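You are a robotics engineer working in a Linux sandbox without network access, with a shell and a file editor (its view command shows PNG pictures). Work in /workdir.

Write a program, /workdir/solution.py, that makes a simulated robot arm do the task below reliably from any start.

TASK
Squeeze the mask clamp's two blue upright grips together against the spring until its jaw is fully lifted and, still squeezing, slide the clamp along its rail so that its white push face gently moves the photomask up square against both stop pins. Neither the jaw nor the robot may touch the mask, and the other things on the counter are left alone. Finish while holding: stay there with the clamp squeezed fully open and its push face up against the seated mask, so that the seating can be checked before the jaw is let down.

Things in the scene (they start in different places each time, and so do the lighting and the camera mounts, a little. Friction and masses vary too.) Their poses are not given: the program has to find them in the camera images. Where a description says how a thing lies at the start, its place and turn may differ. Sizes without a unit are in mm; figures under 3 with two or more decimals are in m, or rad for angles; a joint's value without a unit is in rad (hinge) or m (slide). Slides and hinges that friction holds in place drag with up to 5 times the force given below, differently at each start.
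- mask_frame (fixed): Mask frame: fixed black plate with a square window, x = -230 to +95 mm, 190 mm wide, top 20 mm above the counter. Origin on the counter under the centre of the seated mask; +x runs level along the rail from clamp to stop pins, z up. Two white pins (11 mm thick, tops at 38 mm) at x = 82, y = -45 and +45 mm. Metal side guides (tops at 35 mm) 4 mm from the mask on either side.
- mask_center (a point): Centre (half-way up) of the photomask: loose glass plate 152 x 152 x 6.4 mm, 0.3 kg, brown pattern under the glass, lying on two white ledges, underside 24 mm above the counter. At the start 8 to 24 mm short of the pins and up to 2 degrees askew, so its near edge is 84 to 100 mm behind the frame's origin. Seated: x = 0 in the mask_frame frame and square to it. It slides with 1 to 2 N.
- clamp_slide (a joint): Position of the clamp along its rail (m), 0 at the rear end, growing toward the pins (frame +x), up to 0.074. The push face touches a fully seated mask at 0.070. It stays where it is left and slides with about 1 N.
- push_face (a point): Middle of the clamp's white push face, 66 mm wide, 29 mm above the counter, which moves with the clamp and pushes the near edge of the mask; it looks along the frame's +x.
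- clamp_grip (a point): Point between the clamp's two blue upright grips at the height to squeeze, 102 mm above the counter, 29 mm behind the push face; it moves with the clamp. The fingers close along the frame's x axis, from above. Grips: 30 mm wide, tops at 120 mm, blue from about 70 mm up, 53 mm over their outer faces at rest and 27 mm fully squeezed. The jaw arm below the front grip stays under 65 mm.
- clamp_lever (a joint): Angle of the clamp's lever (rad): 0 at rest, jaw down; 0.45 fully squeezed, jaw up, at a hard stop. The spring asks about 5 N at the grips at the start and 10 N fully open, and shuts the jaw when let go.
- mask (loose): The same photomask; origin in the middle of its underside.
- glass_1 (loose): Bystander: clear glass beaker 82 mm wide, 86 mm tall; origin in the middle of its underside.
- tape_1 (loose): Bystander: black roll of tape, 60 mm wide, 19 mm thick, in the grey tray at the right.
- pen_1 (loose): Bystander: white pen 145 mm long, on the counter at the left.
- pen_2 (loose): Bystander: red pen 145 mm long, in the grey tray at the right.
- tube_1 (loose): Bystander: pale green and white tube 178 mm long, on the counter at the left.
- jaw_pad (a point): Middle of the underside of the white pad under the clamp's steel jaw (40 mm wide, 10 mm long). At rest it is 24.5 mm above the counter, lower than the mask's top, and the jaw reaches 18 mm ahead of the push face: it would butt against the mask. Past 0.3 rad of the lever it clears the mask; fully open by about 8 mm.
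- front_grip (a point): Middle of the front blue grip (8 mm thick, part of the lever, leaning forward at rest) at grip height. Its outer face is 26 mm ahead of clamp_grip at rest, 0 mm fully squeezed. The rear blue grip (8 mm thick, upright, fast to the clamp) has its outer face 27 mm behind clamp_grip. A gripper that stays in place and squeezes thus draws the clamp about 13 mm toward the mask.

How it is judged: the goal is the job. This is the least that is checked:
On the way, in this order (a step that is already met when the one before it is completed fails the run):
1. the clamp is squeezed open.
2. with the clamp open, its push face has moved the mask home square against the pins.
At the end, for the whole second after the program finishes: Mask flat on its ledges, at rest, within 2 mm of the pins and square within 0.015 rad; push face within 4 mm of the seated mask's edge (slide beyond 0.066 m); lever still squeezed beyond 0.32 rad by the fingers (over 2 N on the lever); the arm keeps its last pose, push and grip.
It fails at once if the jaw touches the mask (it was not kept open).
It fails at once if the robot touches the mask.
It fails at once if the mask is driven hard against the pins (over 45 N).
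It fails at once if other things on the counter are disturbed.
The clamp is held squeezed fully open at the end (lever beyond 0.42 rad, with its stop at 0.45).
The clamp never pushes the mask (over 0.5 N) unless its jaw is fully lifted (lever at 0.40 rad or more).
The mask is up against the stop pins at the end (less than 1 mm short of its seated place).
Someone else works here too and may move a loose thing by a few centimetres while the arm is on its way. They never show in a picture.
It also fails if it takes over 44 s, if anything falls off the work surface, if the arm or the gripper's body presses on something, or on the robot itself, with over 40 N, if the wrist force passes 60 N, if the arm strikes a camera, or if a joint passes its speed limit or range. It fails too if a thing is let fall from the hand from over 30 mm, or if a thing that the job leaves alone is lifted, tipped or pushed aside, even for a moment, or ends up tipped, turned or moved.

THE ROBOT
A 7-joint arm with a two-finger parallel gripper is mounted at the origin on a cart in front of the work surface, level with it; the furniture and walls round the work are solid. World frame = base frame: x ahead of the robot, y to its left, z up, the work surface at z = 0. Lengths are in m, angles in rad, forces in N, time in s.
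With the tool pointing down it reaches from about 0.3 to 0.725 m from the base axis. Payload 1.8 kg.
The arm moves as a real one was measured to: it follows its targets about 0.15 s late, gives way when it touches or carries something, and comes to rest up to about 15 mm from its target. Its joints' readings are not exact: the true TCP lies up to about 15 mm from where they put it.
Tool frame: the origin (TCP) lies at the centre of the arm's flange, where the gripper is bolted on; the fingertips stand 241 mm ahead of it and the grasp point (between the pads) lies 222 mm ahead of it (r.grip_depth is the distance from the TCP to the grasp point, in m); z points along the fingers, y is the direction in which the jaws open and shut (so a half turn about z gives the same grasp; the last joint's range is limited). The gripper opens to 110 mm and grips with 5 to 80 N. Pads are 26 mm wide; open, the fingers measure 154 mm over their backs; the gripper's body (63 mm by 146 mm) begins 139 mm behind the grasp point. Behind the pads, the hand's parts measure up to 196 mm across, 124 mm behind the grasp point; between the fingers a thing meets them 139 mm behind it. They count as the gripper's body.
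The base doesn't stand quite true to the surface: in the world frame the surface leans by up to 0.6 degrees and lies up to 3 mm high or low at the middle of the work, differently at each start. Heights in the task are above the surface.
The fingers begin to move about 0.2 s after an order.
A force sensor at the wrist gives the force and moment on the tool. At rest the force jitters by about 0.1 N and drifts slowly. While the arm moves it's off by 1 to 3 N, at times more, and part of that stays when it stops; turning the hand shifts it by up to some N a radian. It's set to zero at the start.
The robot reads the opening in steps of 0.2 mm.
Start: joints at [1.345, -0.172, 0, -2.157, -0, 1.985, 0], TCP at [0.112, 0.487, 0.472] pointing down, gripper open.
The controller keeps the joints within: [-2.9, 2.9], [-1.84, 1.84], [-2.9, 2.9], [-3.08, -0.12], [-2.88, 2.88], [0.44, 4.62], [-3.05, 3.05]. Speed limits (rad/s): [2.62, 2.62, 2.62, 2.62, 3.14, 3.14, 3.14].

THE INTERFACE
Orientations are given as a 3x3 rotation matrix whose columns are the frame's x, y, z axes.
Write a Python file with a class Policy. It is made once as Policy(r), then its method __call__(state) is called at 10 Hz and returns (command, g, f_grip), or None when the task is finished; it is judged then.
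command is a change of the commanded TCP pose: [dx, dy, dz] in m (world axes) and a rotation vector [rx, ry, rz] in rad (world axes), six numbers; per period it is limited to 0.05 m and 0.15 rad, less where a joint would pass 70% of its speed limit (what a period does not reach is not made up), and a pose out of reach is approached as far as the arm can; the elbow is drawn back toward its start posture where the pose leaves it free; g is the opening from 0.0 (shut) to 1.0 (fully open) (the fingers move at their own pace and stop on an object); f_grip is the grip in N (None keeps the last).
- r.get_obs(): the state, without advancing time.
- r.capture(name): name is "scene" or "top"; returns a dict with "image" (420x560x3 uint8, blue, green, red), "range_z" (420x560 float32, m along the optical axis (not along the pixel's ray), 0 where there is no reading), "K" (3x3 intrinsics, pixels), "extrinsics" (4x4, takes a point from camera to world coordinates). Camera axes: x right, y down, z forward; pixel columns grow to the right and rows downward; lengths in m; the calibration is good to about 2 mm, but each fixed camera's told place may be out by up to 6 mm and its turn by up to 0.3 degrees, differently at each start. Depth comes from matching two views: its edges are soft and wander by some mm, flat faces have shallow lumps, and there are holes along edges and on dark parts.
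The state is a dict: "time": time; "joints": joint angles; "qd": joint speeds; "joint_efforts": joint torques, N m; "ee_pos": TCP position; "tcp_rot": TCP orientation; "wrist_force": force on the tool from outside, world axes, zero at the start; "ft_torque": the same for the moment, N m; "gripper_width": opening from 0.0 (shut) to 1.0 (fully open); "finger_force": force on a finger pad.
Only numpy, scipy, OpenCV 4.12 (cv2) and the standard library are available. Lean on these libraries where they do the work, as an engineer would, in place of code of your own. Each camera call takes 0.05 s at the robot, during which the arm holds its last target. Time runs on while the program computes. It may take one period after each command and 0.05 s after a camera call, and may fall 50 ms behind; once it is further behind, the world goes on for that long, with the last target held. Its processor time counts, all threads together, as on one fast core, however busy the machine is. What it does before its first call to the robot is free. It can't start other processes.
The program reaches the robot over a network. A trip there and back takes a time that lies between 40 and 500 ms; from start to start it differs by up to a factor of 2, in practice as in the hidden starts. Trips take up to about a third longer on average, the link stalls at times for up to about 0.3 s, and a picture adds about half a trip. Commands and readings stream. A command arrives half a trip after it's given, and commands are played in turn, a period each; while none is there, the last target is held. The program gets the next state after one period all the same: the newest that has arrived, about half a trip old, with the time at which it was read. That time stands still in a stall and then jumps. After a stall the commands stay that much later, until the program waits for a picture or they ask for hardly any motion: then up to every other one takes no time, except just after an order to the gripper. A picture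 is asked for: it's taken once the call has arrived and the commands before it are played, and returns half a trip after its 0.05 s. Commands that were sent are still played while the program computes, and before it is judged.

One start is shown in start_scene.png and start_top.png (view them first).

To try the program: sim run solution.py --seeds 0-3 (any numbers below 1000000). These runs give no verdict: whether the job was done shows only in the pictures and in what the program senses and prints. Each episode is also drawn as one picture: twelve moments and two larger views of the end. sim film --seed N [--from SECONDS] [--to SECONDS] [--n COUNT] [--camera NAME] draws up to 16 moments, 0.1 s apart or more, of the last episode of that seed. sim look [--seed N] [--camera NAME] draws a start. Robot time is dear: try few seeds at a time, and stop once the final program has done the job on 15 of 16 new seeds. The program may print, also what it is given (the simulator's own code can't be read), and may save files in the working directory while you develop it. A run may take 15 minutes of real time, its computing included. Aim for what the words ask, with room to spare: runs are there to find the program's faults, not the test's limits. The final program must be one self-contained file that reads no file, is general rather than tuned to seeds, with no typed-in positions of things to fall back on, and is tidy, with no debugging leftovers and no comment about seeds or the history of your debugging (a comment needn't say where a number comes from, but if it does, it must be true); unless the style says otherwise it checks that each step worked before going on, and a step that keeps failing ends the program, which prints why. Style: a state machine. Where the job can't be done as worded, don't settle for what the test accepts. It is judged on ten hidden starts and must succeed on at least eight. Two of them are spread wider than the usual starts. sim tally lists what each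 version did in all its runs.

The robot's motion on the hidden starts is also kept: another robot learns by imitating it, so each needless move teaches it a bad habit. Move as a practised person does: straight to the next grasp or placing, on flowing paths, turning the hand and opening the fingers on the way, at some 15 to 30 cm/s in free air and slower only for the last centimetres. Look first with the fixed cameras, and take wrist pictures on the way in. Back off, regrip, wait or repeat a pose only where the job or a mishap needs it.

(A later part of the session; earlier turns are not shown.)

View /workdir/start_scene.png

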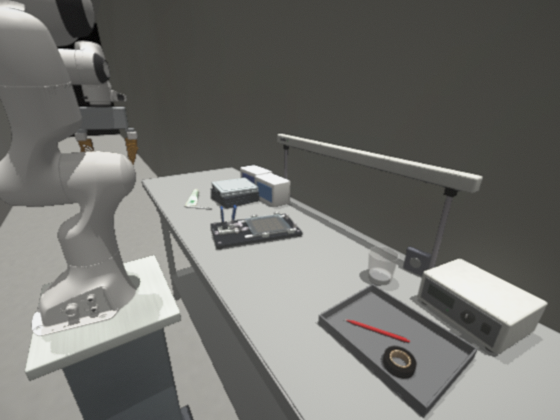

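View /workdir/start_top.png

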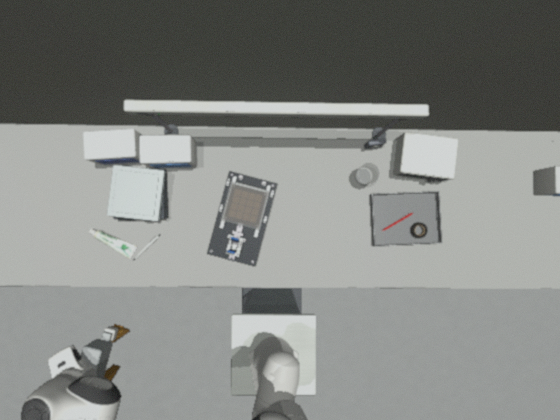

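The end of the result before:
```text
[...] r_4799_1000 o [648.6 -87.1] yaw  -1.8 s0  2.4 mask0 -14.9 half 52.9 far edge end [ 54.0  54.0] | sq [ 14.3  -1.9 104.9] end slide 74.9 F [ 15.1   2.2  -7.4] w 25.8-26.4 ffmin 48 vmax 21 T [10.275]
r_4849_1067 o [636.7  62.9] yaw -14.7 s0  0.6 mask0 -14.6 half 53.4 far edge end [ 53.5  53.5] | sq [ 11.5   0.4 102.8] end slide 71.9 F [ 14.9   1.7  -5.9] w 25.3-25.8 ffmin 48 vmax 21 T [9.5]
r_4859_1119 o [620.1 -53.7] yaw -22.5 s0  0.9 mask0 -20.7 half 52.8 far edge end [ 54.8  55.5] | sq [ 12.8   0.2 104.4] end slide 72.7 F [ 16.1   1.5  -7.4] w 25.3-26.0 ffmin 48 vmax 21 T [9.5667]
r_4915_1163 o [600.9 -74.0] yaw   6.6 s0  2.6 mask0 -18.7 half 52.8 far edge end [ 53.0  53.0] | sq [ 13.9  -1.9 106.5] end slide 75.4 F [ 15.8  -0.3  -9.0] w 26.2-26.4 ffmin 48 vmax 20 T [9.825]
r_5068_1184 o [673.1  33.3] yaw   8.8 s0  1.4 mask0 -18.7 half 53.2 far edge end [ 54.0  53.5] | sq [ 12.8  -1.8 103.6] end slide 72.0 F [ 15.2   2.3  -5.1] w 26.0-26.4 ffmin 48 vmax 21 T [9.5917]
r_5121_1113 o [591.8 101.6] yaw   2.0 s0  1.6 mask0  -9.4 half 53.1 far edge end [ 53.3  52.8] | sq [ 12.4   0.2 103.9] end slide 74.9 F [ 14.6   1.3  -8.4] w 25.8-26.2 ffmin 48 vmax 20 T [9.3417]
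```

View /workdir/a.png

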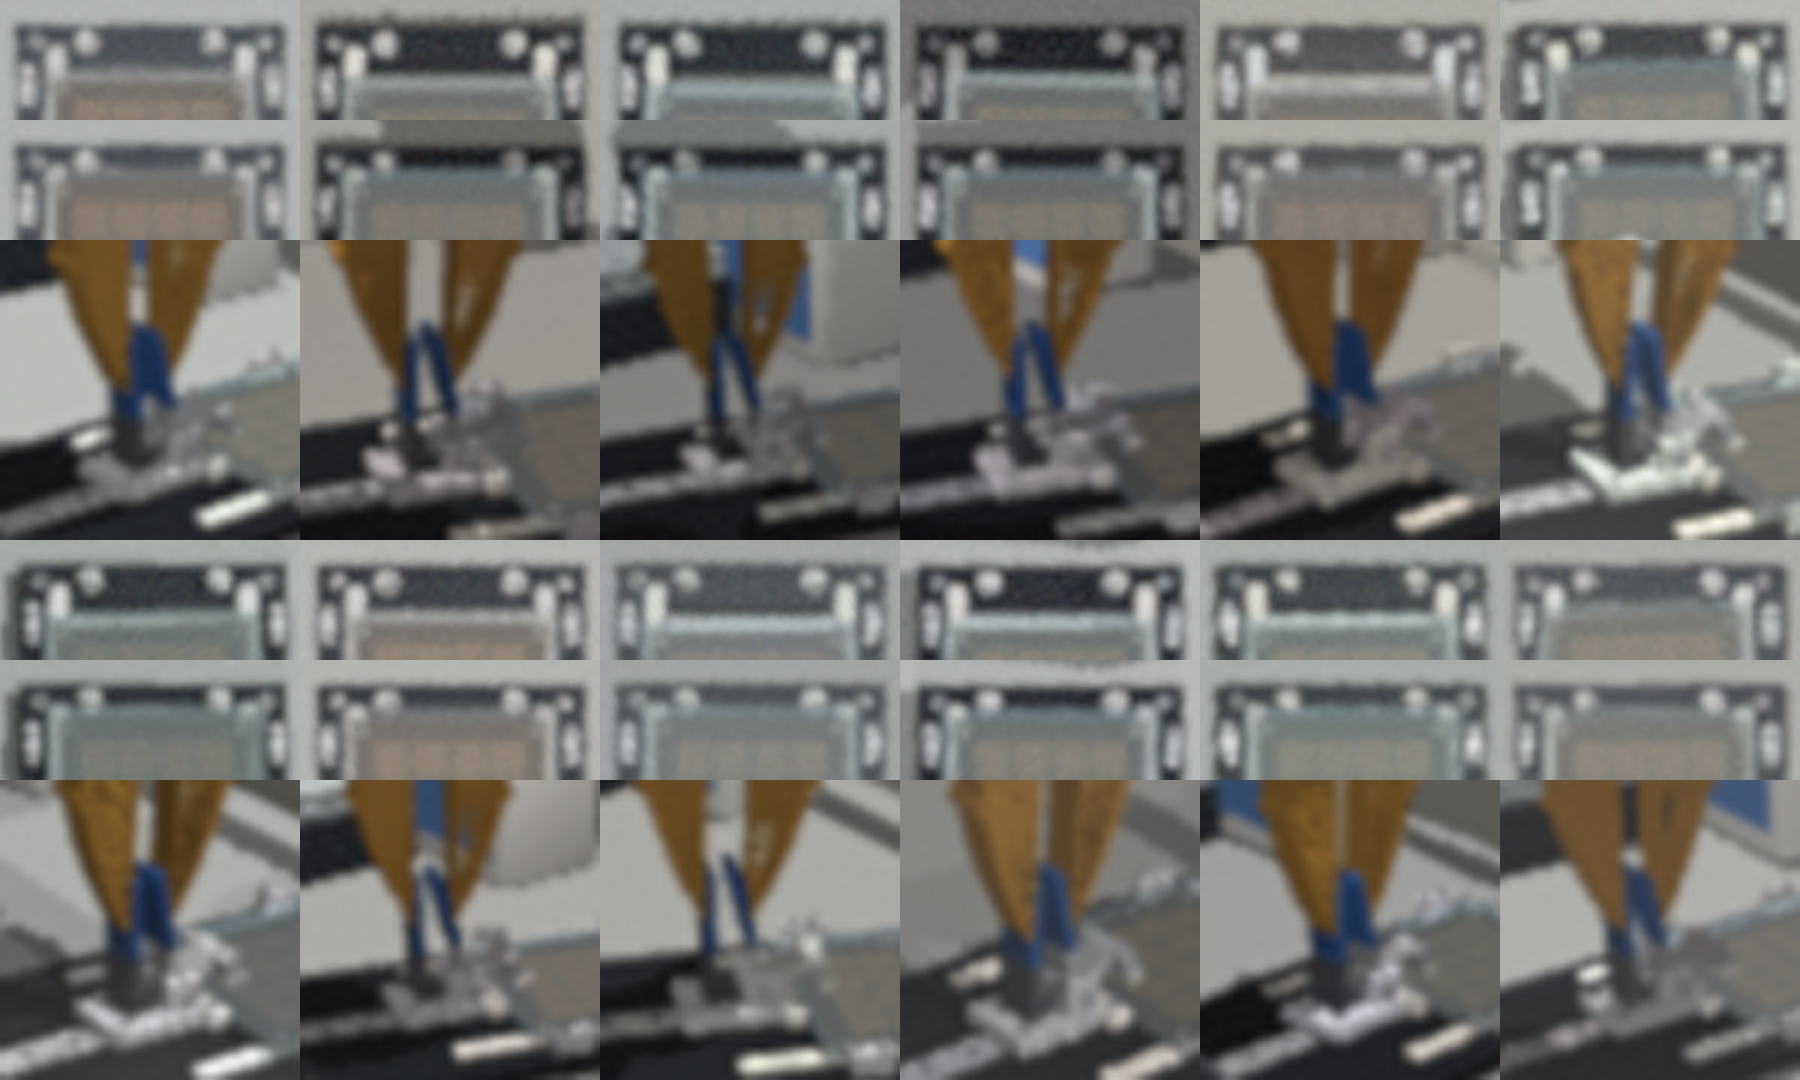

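```bash
cd /workdir; cat > ev2.py <<'E'
import sys;fs=sys.argv[1:];sys.argv=sys.argv[:1]
src=open('ev.py').read().split('ims=[]')[0];exec(src)
ims=[]
for f in fs:
    d=pickle.load(open(f,'rb'));t0=d['shots'][0][1];top=View(t0);F=fit_frame(top,guess_frame(top));t1=avg(d['end']['top'])
    xs=np.arange(.072,.092,.00025);pins=[]
    for y in(-.045,.045):
        p=ortho(t0,F,xs,np.arange(y-.004,y+.004,.001),.038).mean((1,2));w=np.maximum(p-(p.max()+p.min())/2,0);pins.append((w@xs)/w.sum()*1e3)
    far=np.array([edges(t1,F,a,a+.025,.045,.068,-1) for a in(-.05,.025)])
    L=[l for l in d['log'] if l['state']=='PUSH'];x=np.array([l['pos'][0] for l in L]);Fx=np.array([l['load'][0] for l in L])
    print(f[5:-4],'pins',np.array(pins),'mask x re pins %.1f'%(far.mean()-53.1-(np.mean(pins)-82)),'travel from 8N to end %.1f'%((d['log'][-1]['pos'][0]-x[np.argmax(Fx>8)])*1e3))
    a=t0['image'].astype(np.float32)[110:300];b=t1['image'][110:300];ims.append(np.dstack([a.mean(2),b.mean(2),b.mean(2)]))
cv2.imwrite('b.png',np.vstack([np.hstack(ims[i:i+3]) for i in range(0,12,3)]).astype(np.uint8))
E
python3 ev2.py runs/*; sim run solution.py --seeds 212-215; sim tally
```

View /workdir/b.png

```text
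r_4637_1248 pins [ 81.2  80.4] mask x re pins 1.5 travel from 8N to end 0.6
r_4687_1329 pins [ 78.8  78.3] mask x re pins 2.4 travel from 8N to end 0.6
r_4733_999 pins [ 78.1  79.6] mask x re pins 2.5 travel from 8N to end 0.6
r_4747_1045 pins [ 79.1  80.0] mask x re pins 2.9 travel from 8N to end 0.6
r_4763_1222 pins [ 78.9  79.9] mask x re pins 2.7 travel from 8N to end 0.5
r_4796_1262 pins [ 82.9  82.6] mask x re pins 0.8 travel from 8N to end 0.6
r_4799_1000 pins [ 82.2  82.7] mask x re pins 0.4 travel from 8N to end 0.5
r_4849_1067 pins [ 81.1  81.0] mask x re pins 1.4 travel from 8N to end 0.8
r_4859_1119 pins [ 82.3  82.8] mask x re pins 1.5 travel from 8N to end 0.8
r_4915_1163 pins [ 80.6  80.4] mask x re pins 1.4 travel from 8N to end 0.5
r_5068_1184 pins [ 82.3  80.6] mask x re pins 1.2 travel from 8N to end 0.5
r_5121_1113 pins [ 79.8  80.9] mask x re pins 1.5 travel from 8N to end 0.6
seed 212: ran (11.21 s)
  peaks (forces smoothed over 0.04 s; joint_speed as a share of its limit): {'wrist_N': 17.41, 'joint_speed': 0.26}
  printed:
    Done: the mask is seated and the clamp is held open against it.
seed 213: ran (10.97 s)
  peaks (forces smoothed over 0.04 s; joint_speed as a share of its limit): {'wrist_N': 14.57, 'joint_speed': 0.21}
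  printed:
    Done: the mask is seated and the clamp is held open against it.
seed 214: ran (11.35 s)
  peaks (forces smoothed over 0.04 s; joint_speed as a share of its limit): {'wrist_N': 15.82, 'joint_speed': 0.28}
  printed:
    Done: the mask is seated and the clamp is held open against it.
seed 215: ran (10.83 s)
  peaks (forces smoothed over 0.04 s; joint_speed as a share of its limit): {'wrist_N': 14.93, 'joint_speed': 0.27}
  printed:
    Done: the mask is seated and the clamp is held open against it.
seed 212 drawn, picture: /workdir/pics/film_49_212.png
seed 213 drawn, picture: /workdir/pics/film_49_213.png
seed 214 drawn, picture: /workdir/pics/film_49_214.png
seed 215 drawn, picture: /workdir/pics/film_49_215.png
4 run
version 1, grab.py: 8 runs, on seeds 0-7; peak wrist force 0 N, highest fall 0 mm, largest shift of a thing to be left alone 0 mm
version 2, exp1.py: 4 runs, on seeds 0-3; peak wrist force 1 N, highest fall 0 mm, largest shift of a thing to be left alone 0 mm
version 3, dev.py: 2 runs, on seeds 0-1; peak wrist force 16 N, highest fall 0 mm, largest shift of a thing to be left alone 0 mm
version 4, dev.py: 1 runs, on seeds 2; peak wrist force 18 N, highest fall 0 mm, largest shift of a thing to be left alone 0 mm
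version 5, dev.py: 6 runs, on seeds 10-15; peak wrist force 18 N, highest fall 0 mm, largest shift of a thing to be left alone 0 mm
version 6, f1.py: 1 runs, on seeds 20; peak wrist force 16 N, highest fall 0 mm, largest shift of a thing to be left alone 0 mm
version 7, f2.py: 1 runs, on seeds 21; peak wrist force 15 N, highest fall 0 mm, largest shift of a thing to be left alone 0 mm
version 8, f1.py: 1 runs, on seeds 20; peak wrist force 23 N, highest fall 0 mm, largest shift of a thing to be left alone 0 mm
version 9, f1.py: 1 runs, on seeds 20; peak wrist force 23 N, highest fall 0 mm, largest shift of a thing to be left alone 0 mm
version 10, dev.py: 8 runs, on seeds 100-107; peak wrist force 19 N, highest fall 0 mm, largest shift of a thing to be left alone 0 mm
version 11, dev.py: 12 runs, on seeds 200-211; peak wrist force 18 N, highest fall 0 mm, largest shift of a thing to be left alone 0 mm
version 12, solution.py as it stands: 4 runs, on seeds 212-215; peak wrist force 17 N, highest fall 0 mm, largest shift of a thing to be left alone 0 mm
```

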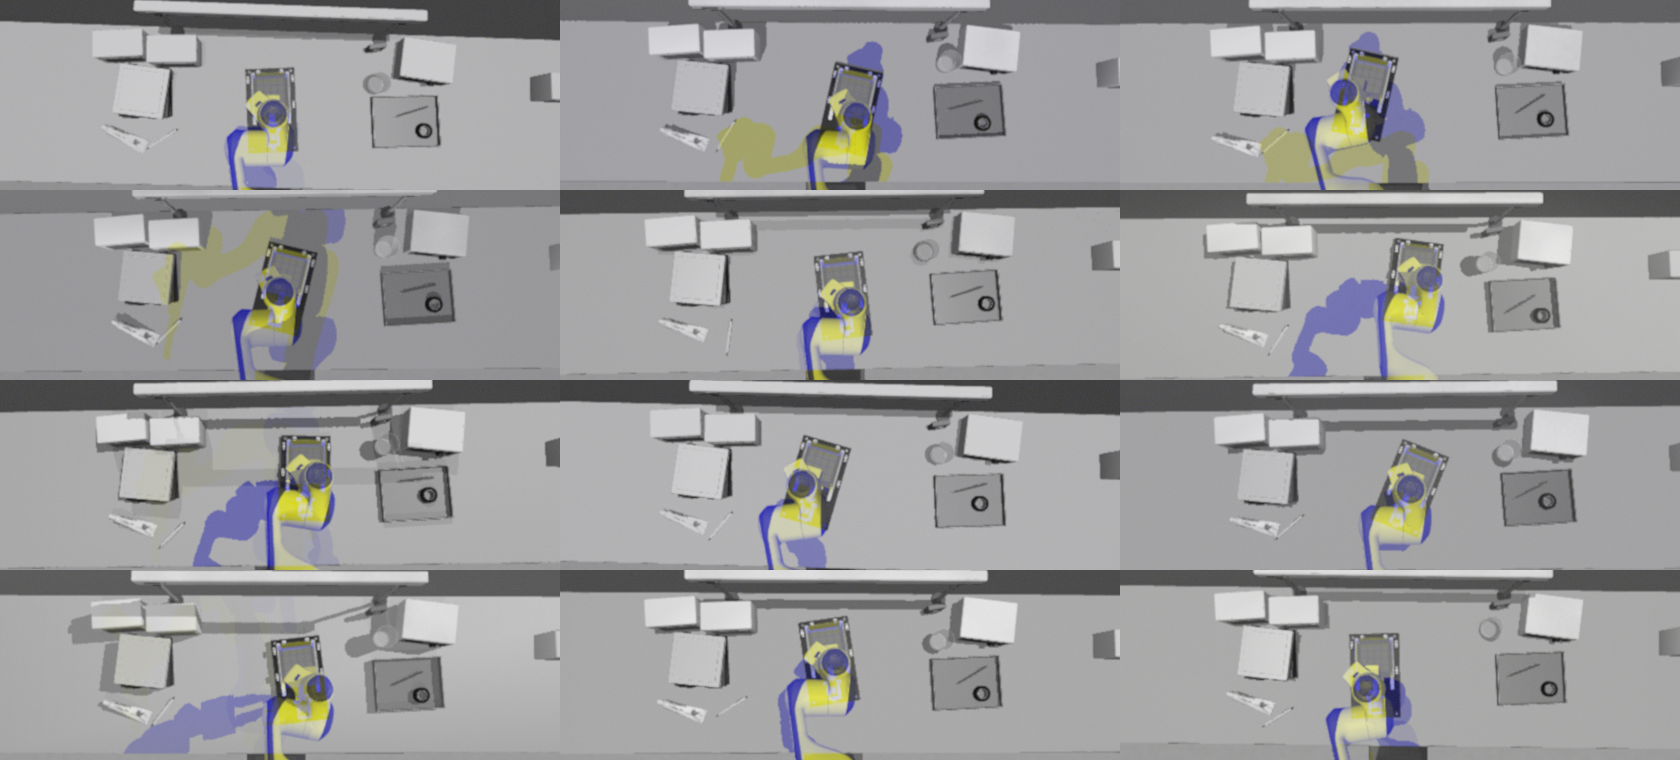

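```bash
cd /workdir; python3 - <<'E'
import cv2,numpy as np
o=[]
for s in range(212,216):
    im=cv2.imread(f'pics/film_49_{s}.png')
    o.append(np.vstack([cv2.resize(im[820:950,220:380],(480,390),interpolation=cv2.INTER_CUBIC),cv2.resize(im[840:970,840:1000],(480,390),interpolation=cv2.INTER_CUBIC)]))
cv2.imwrite('a.png',np.hstack(o))
E
mkdir -p devfiles; mv dev.py devtail.py f1.py f2.py exp1.py grab.py per.py vis.py v*.py ev*.py off.py lat.py show.py stress.py data old runs devfiles/ 2>/dev/null; grep -nE "open\(|DBG|pickle|seed" solution.py; ls
```

View /workdir/a.png

```text
a.png
b.png
devfiles
pics
solution.py
start_scene.png
start_top.png
```

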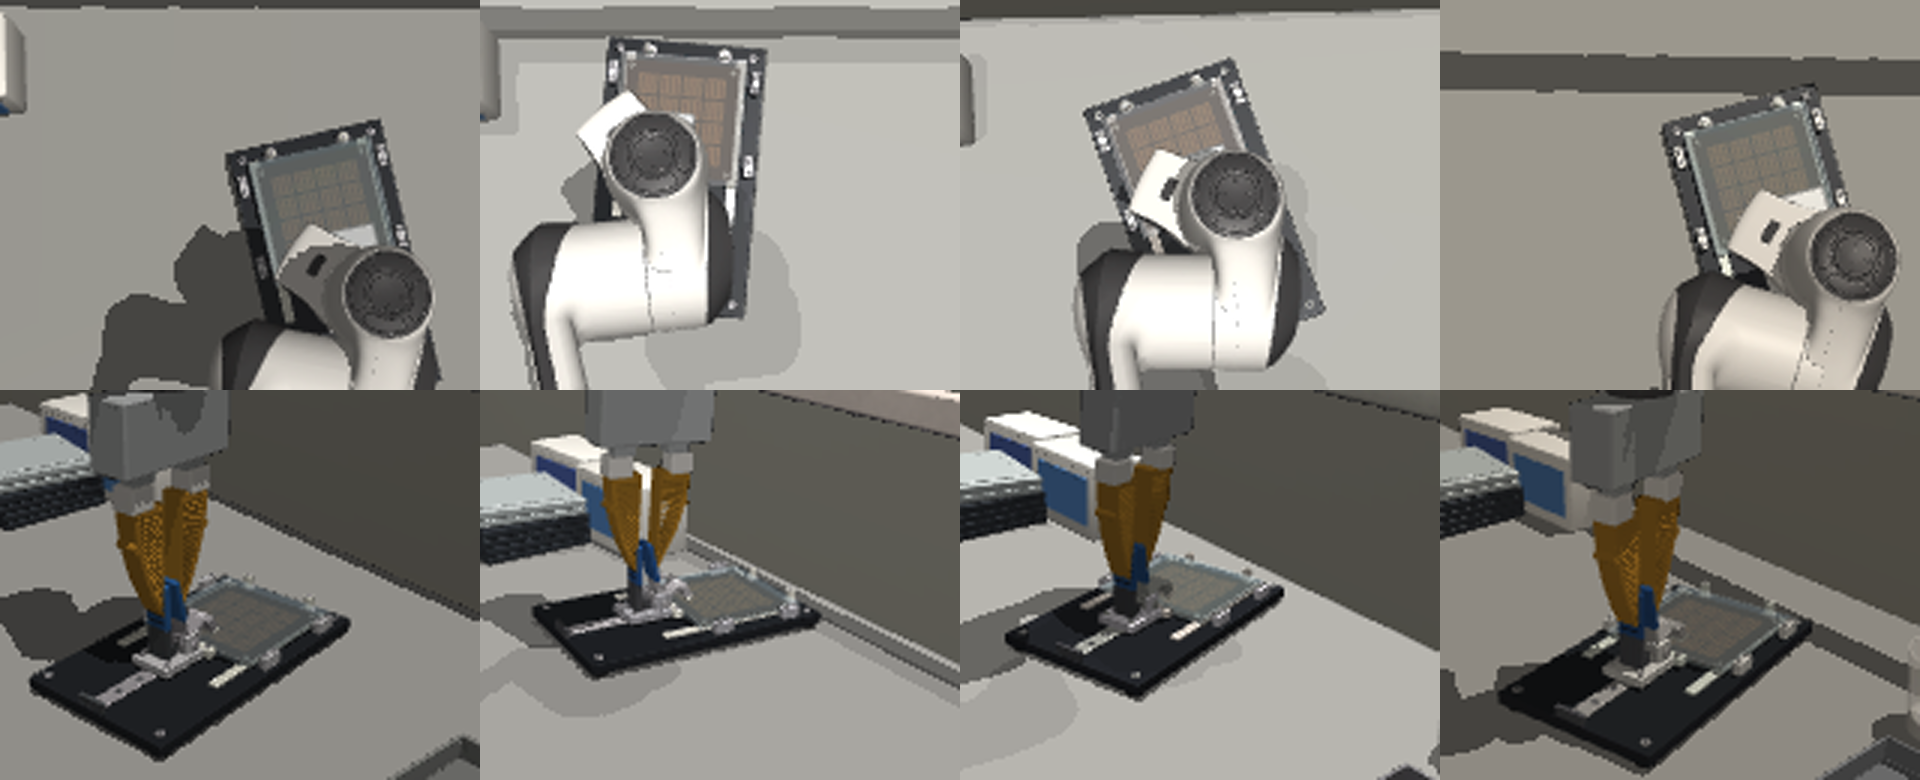

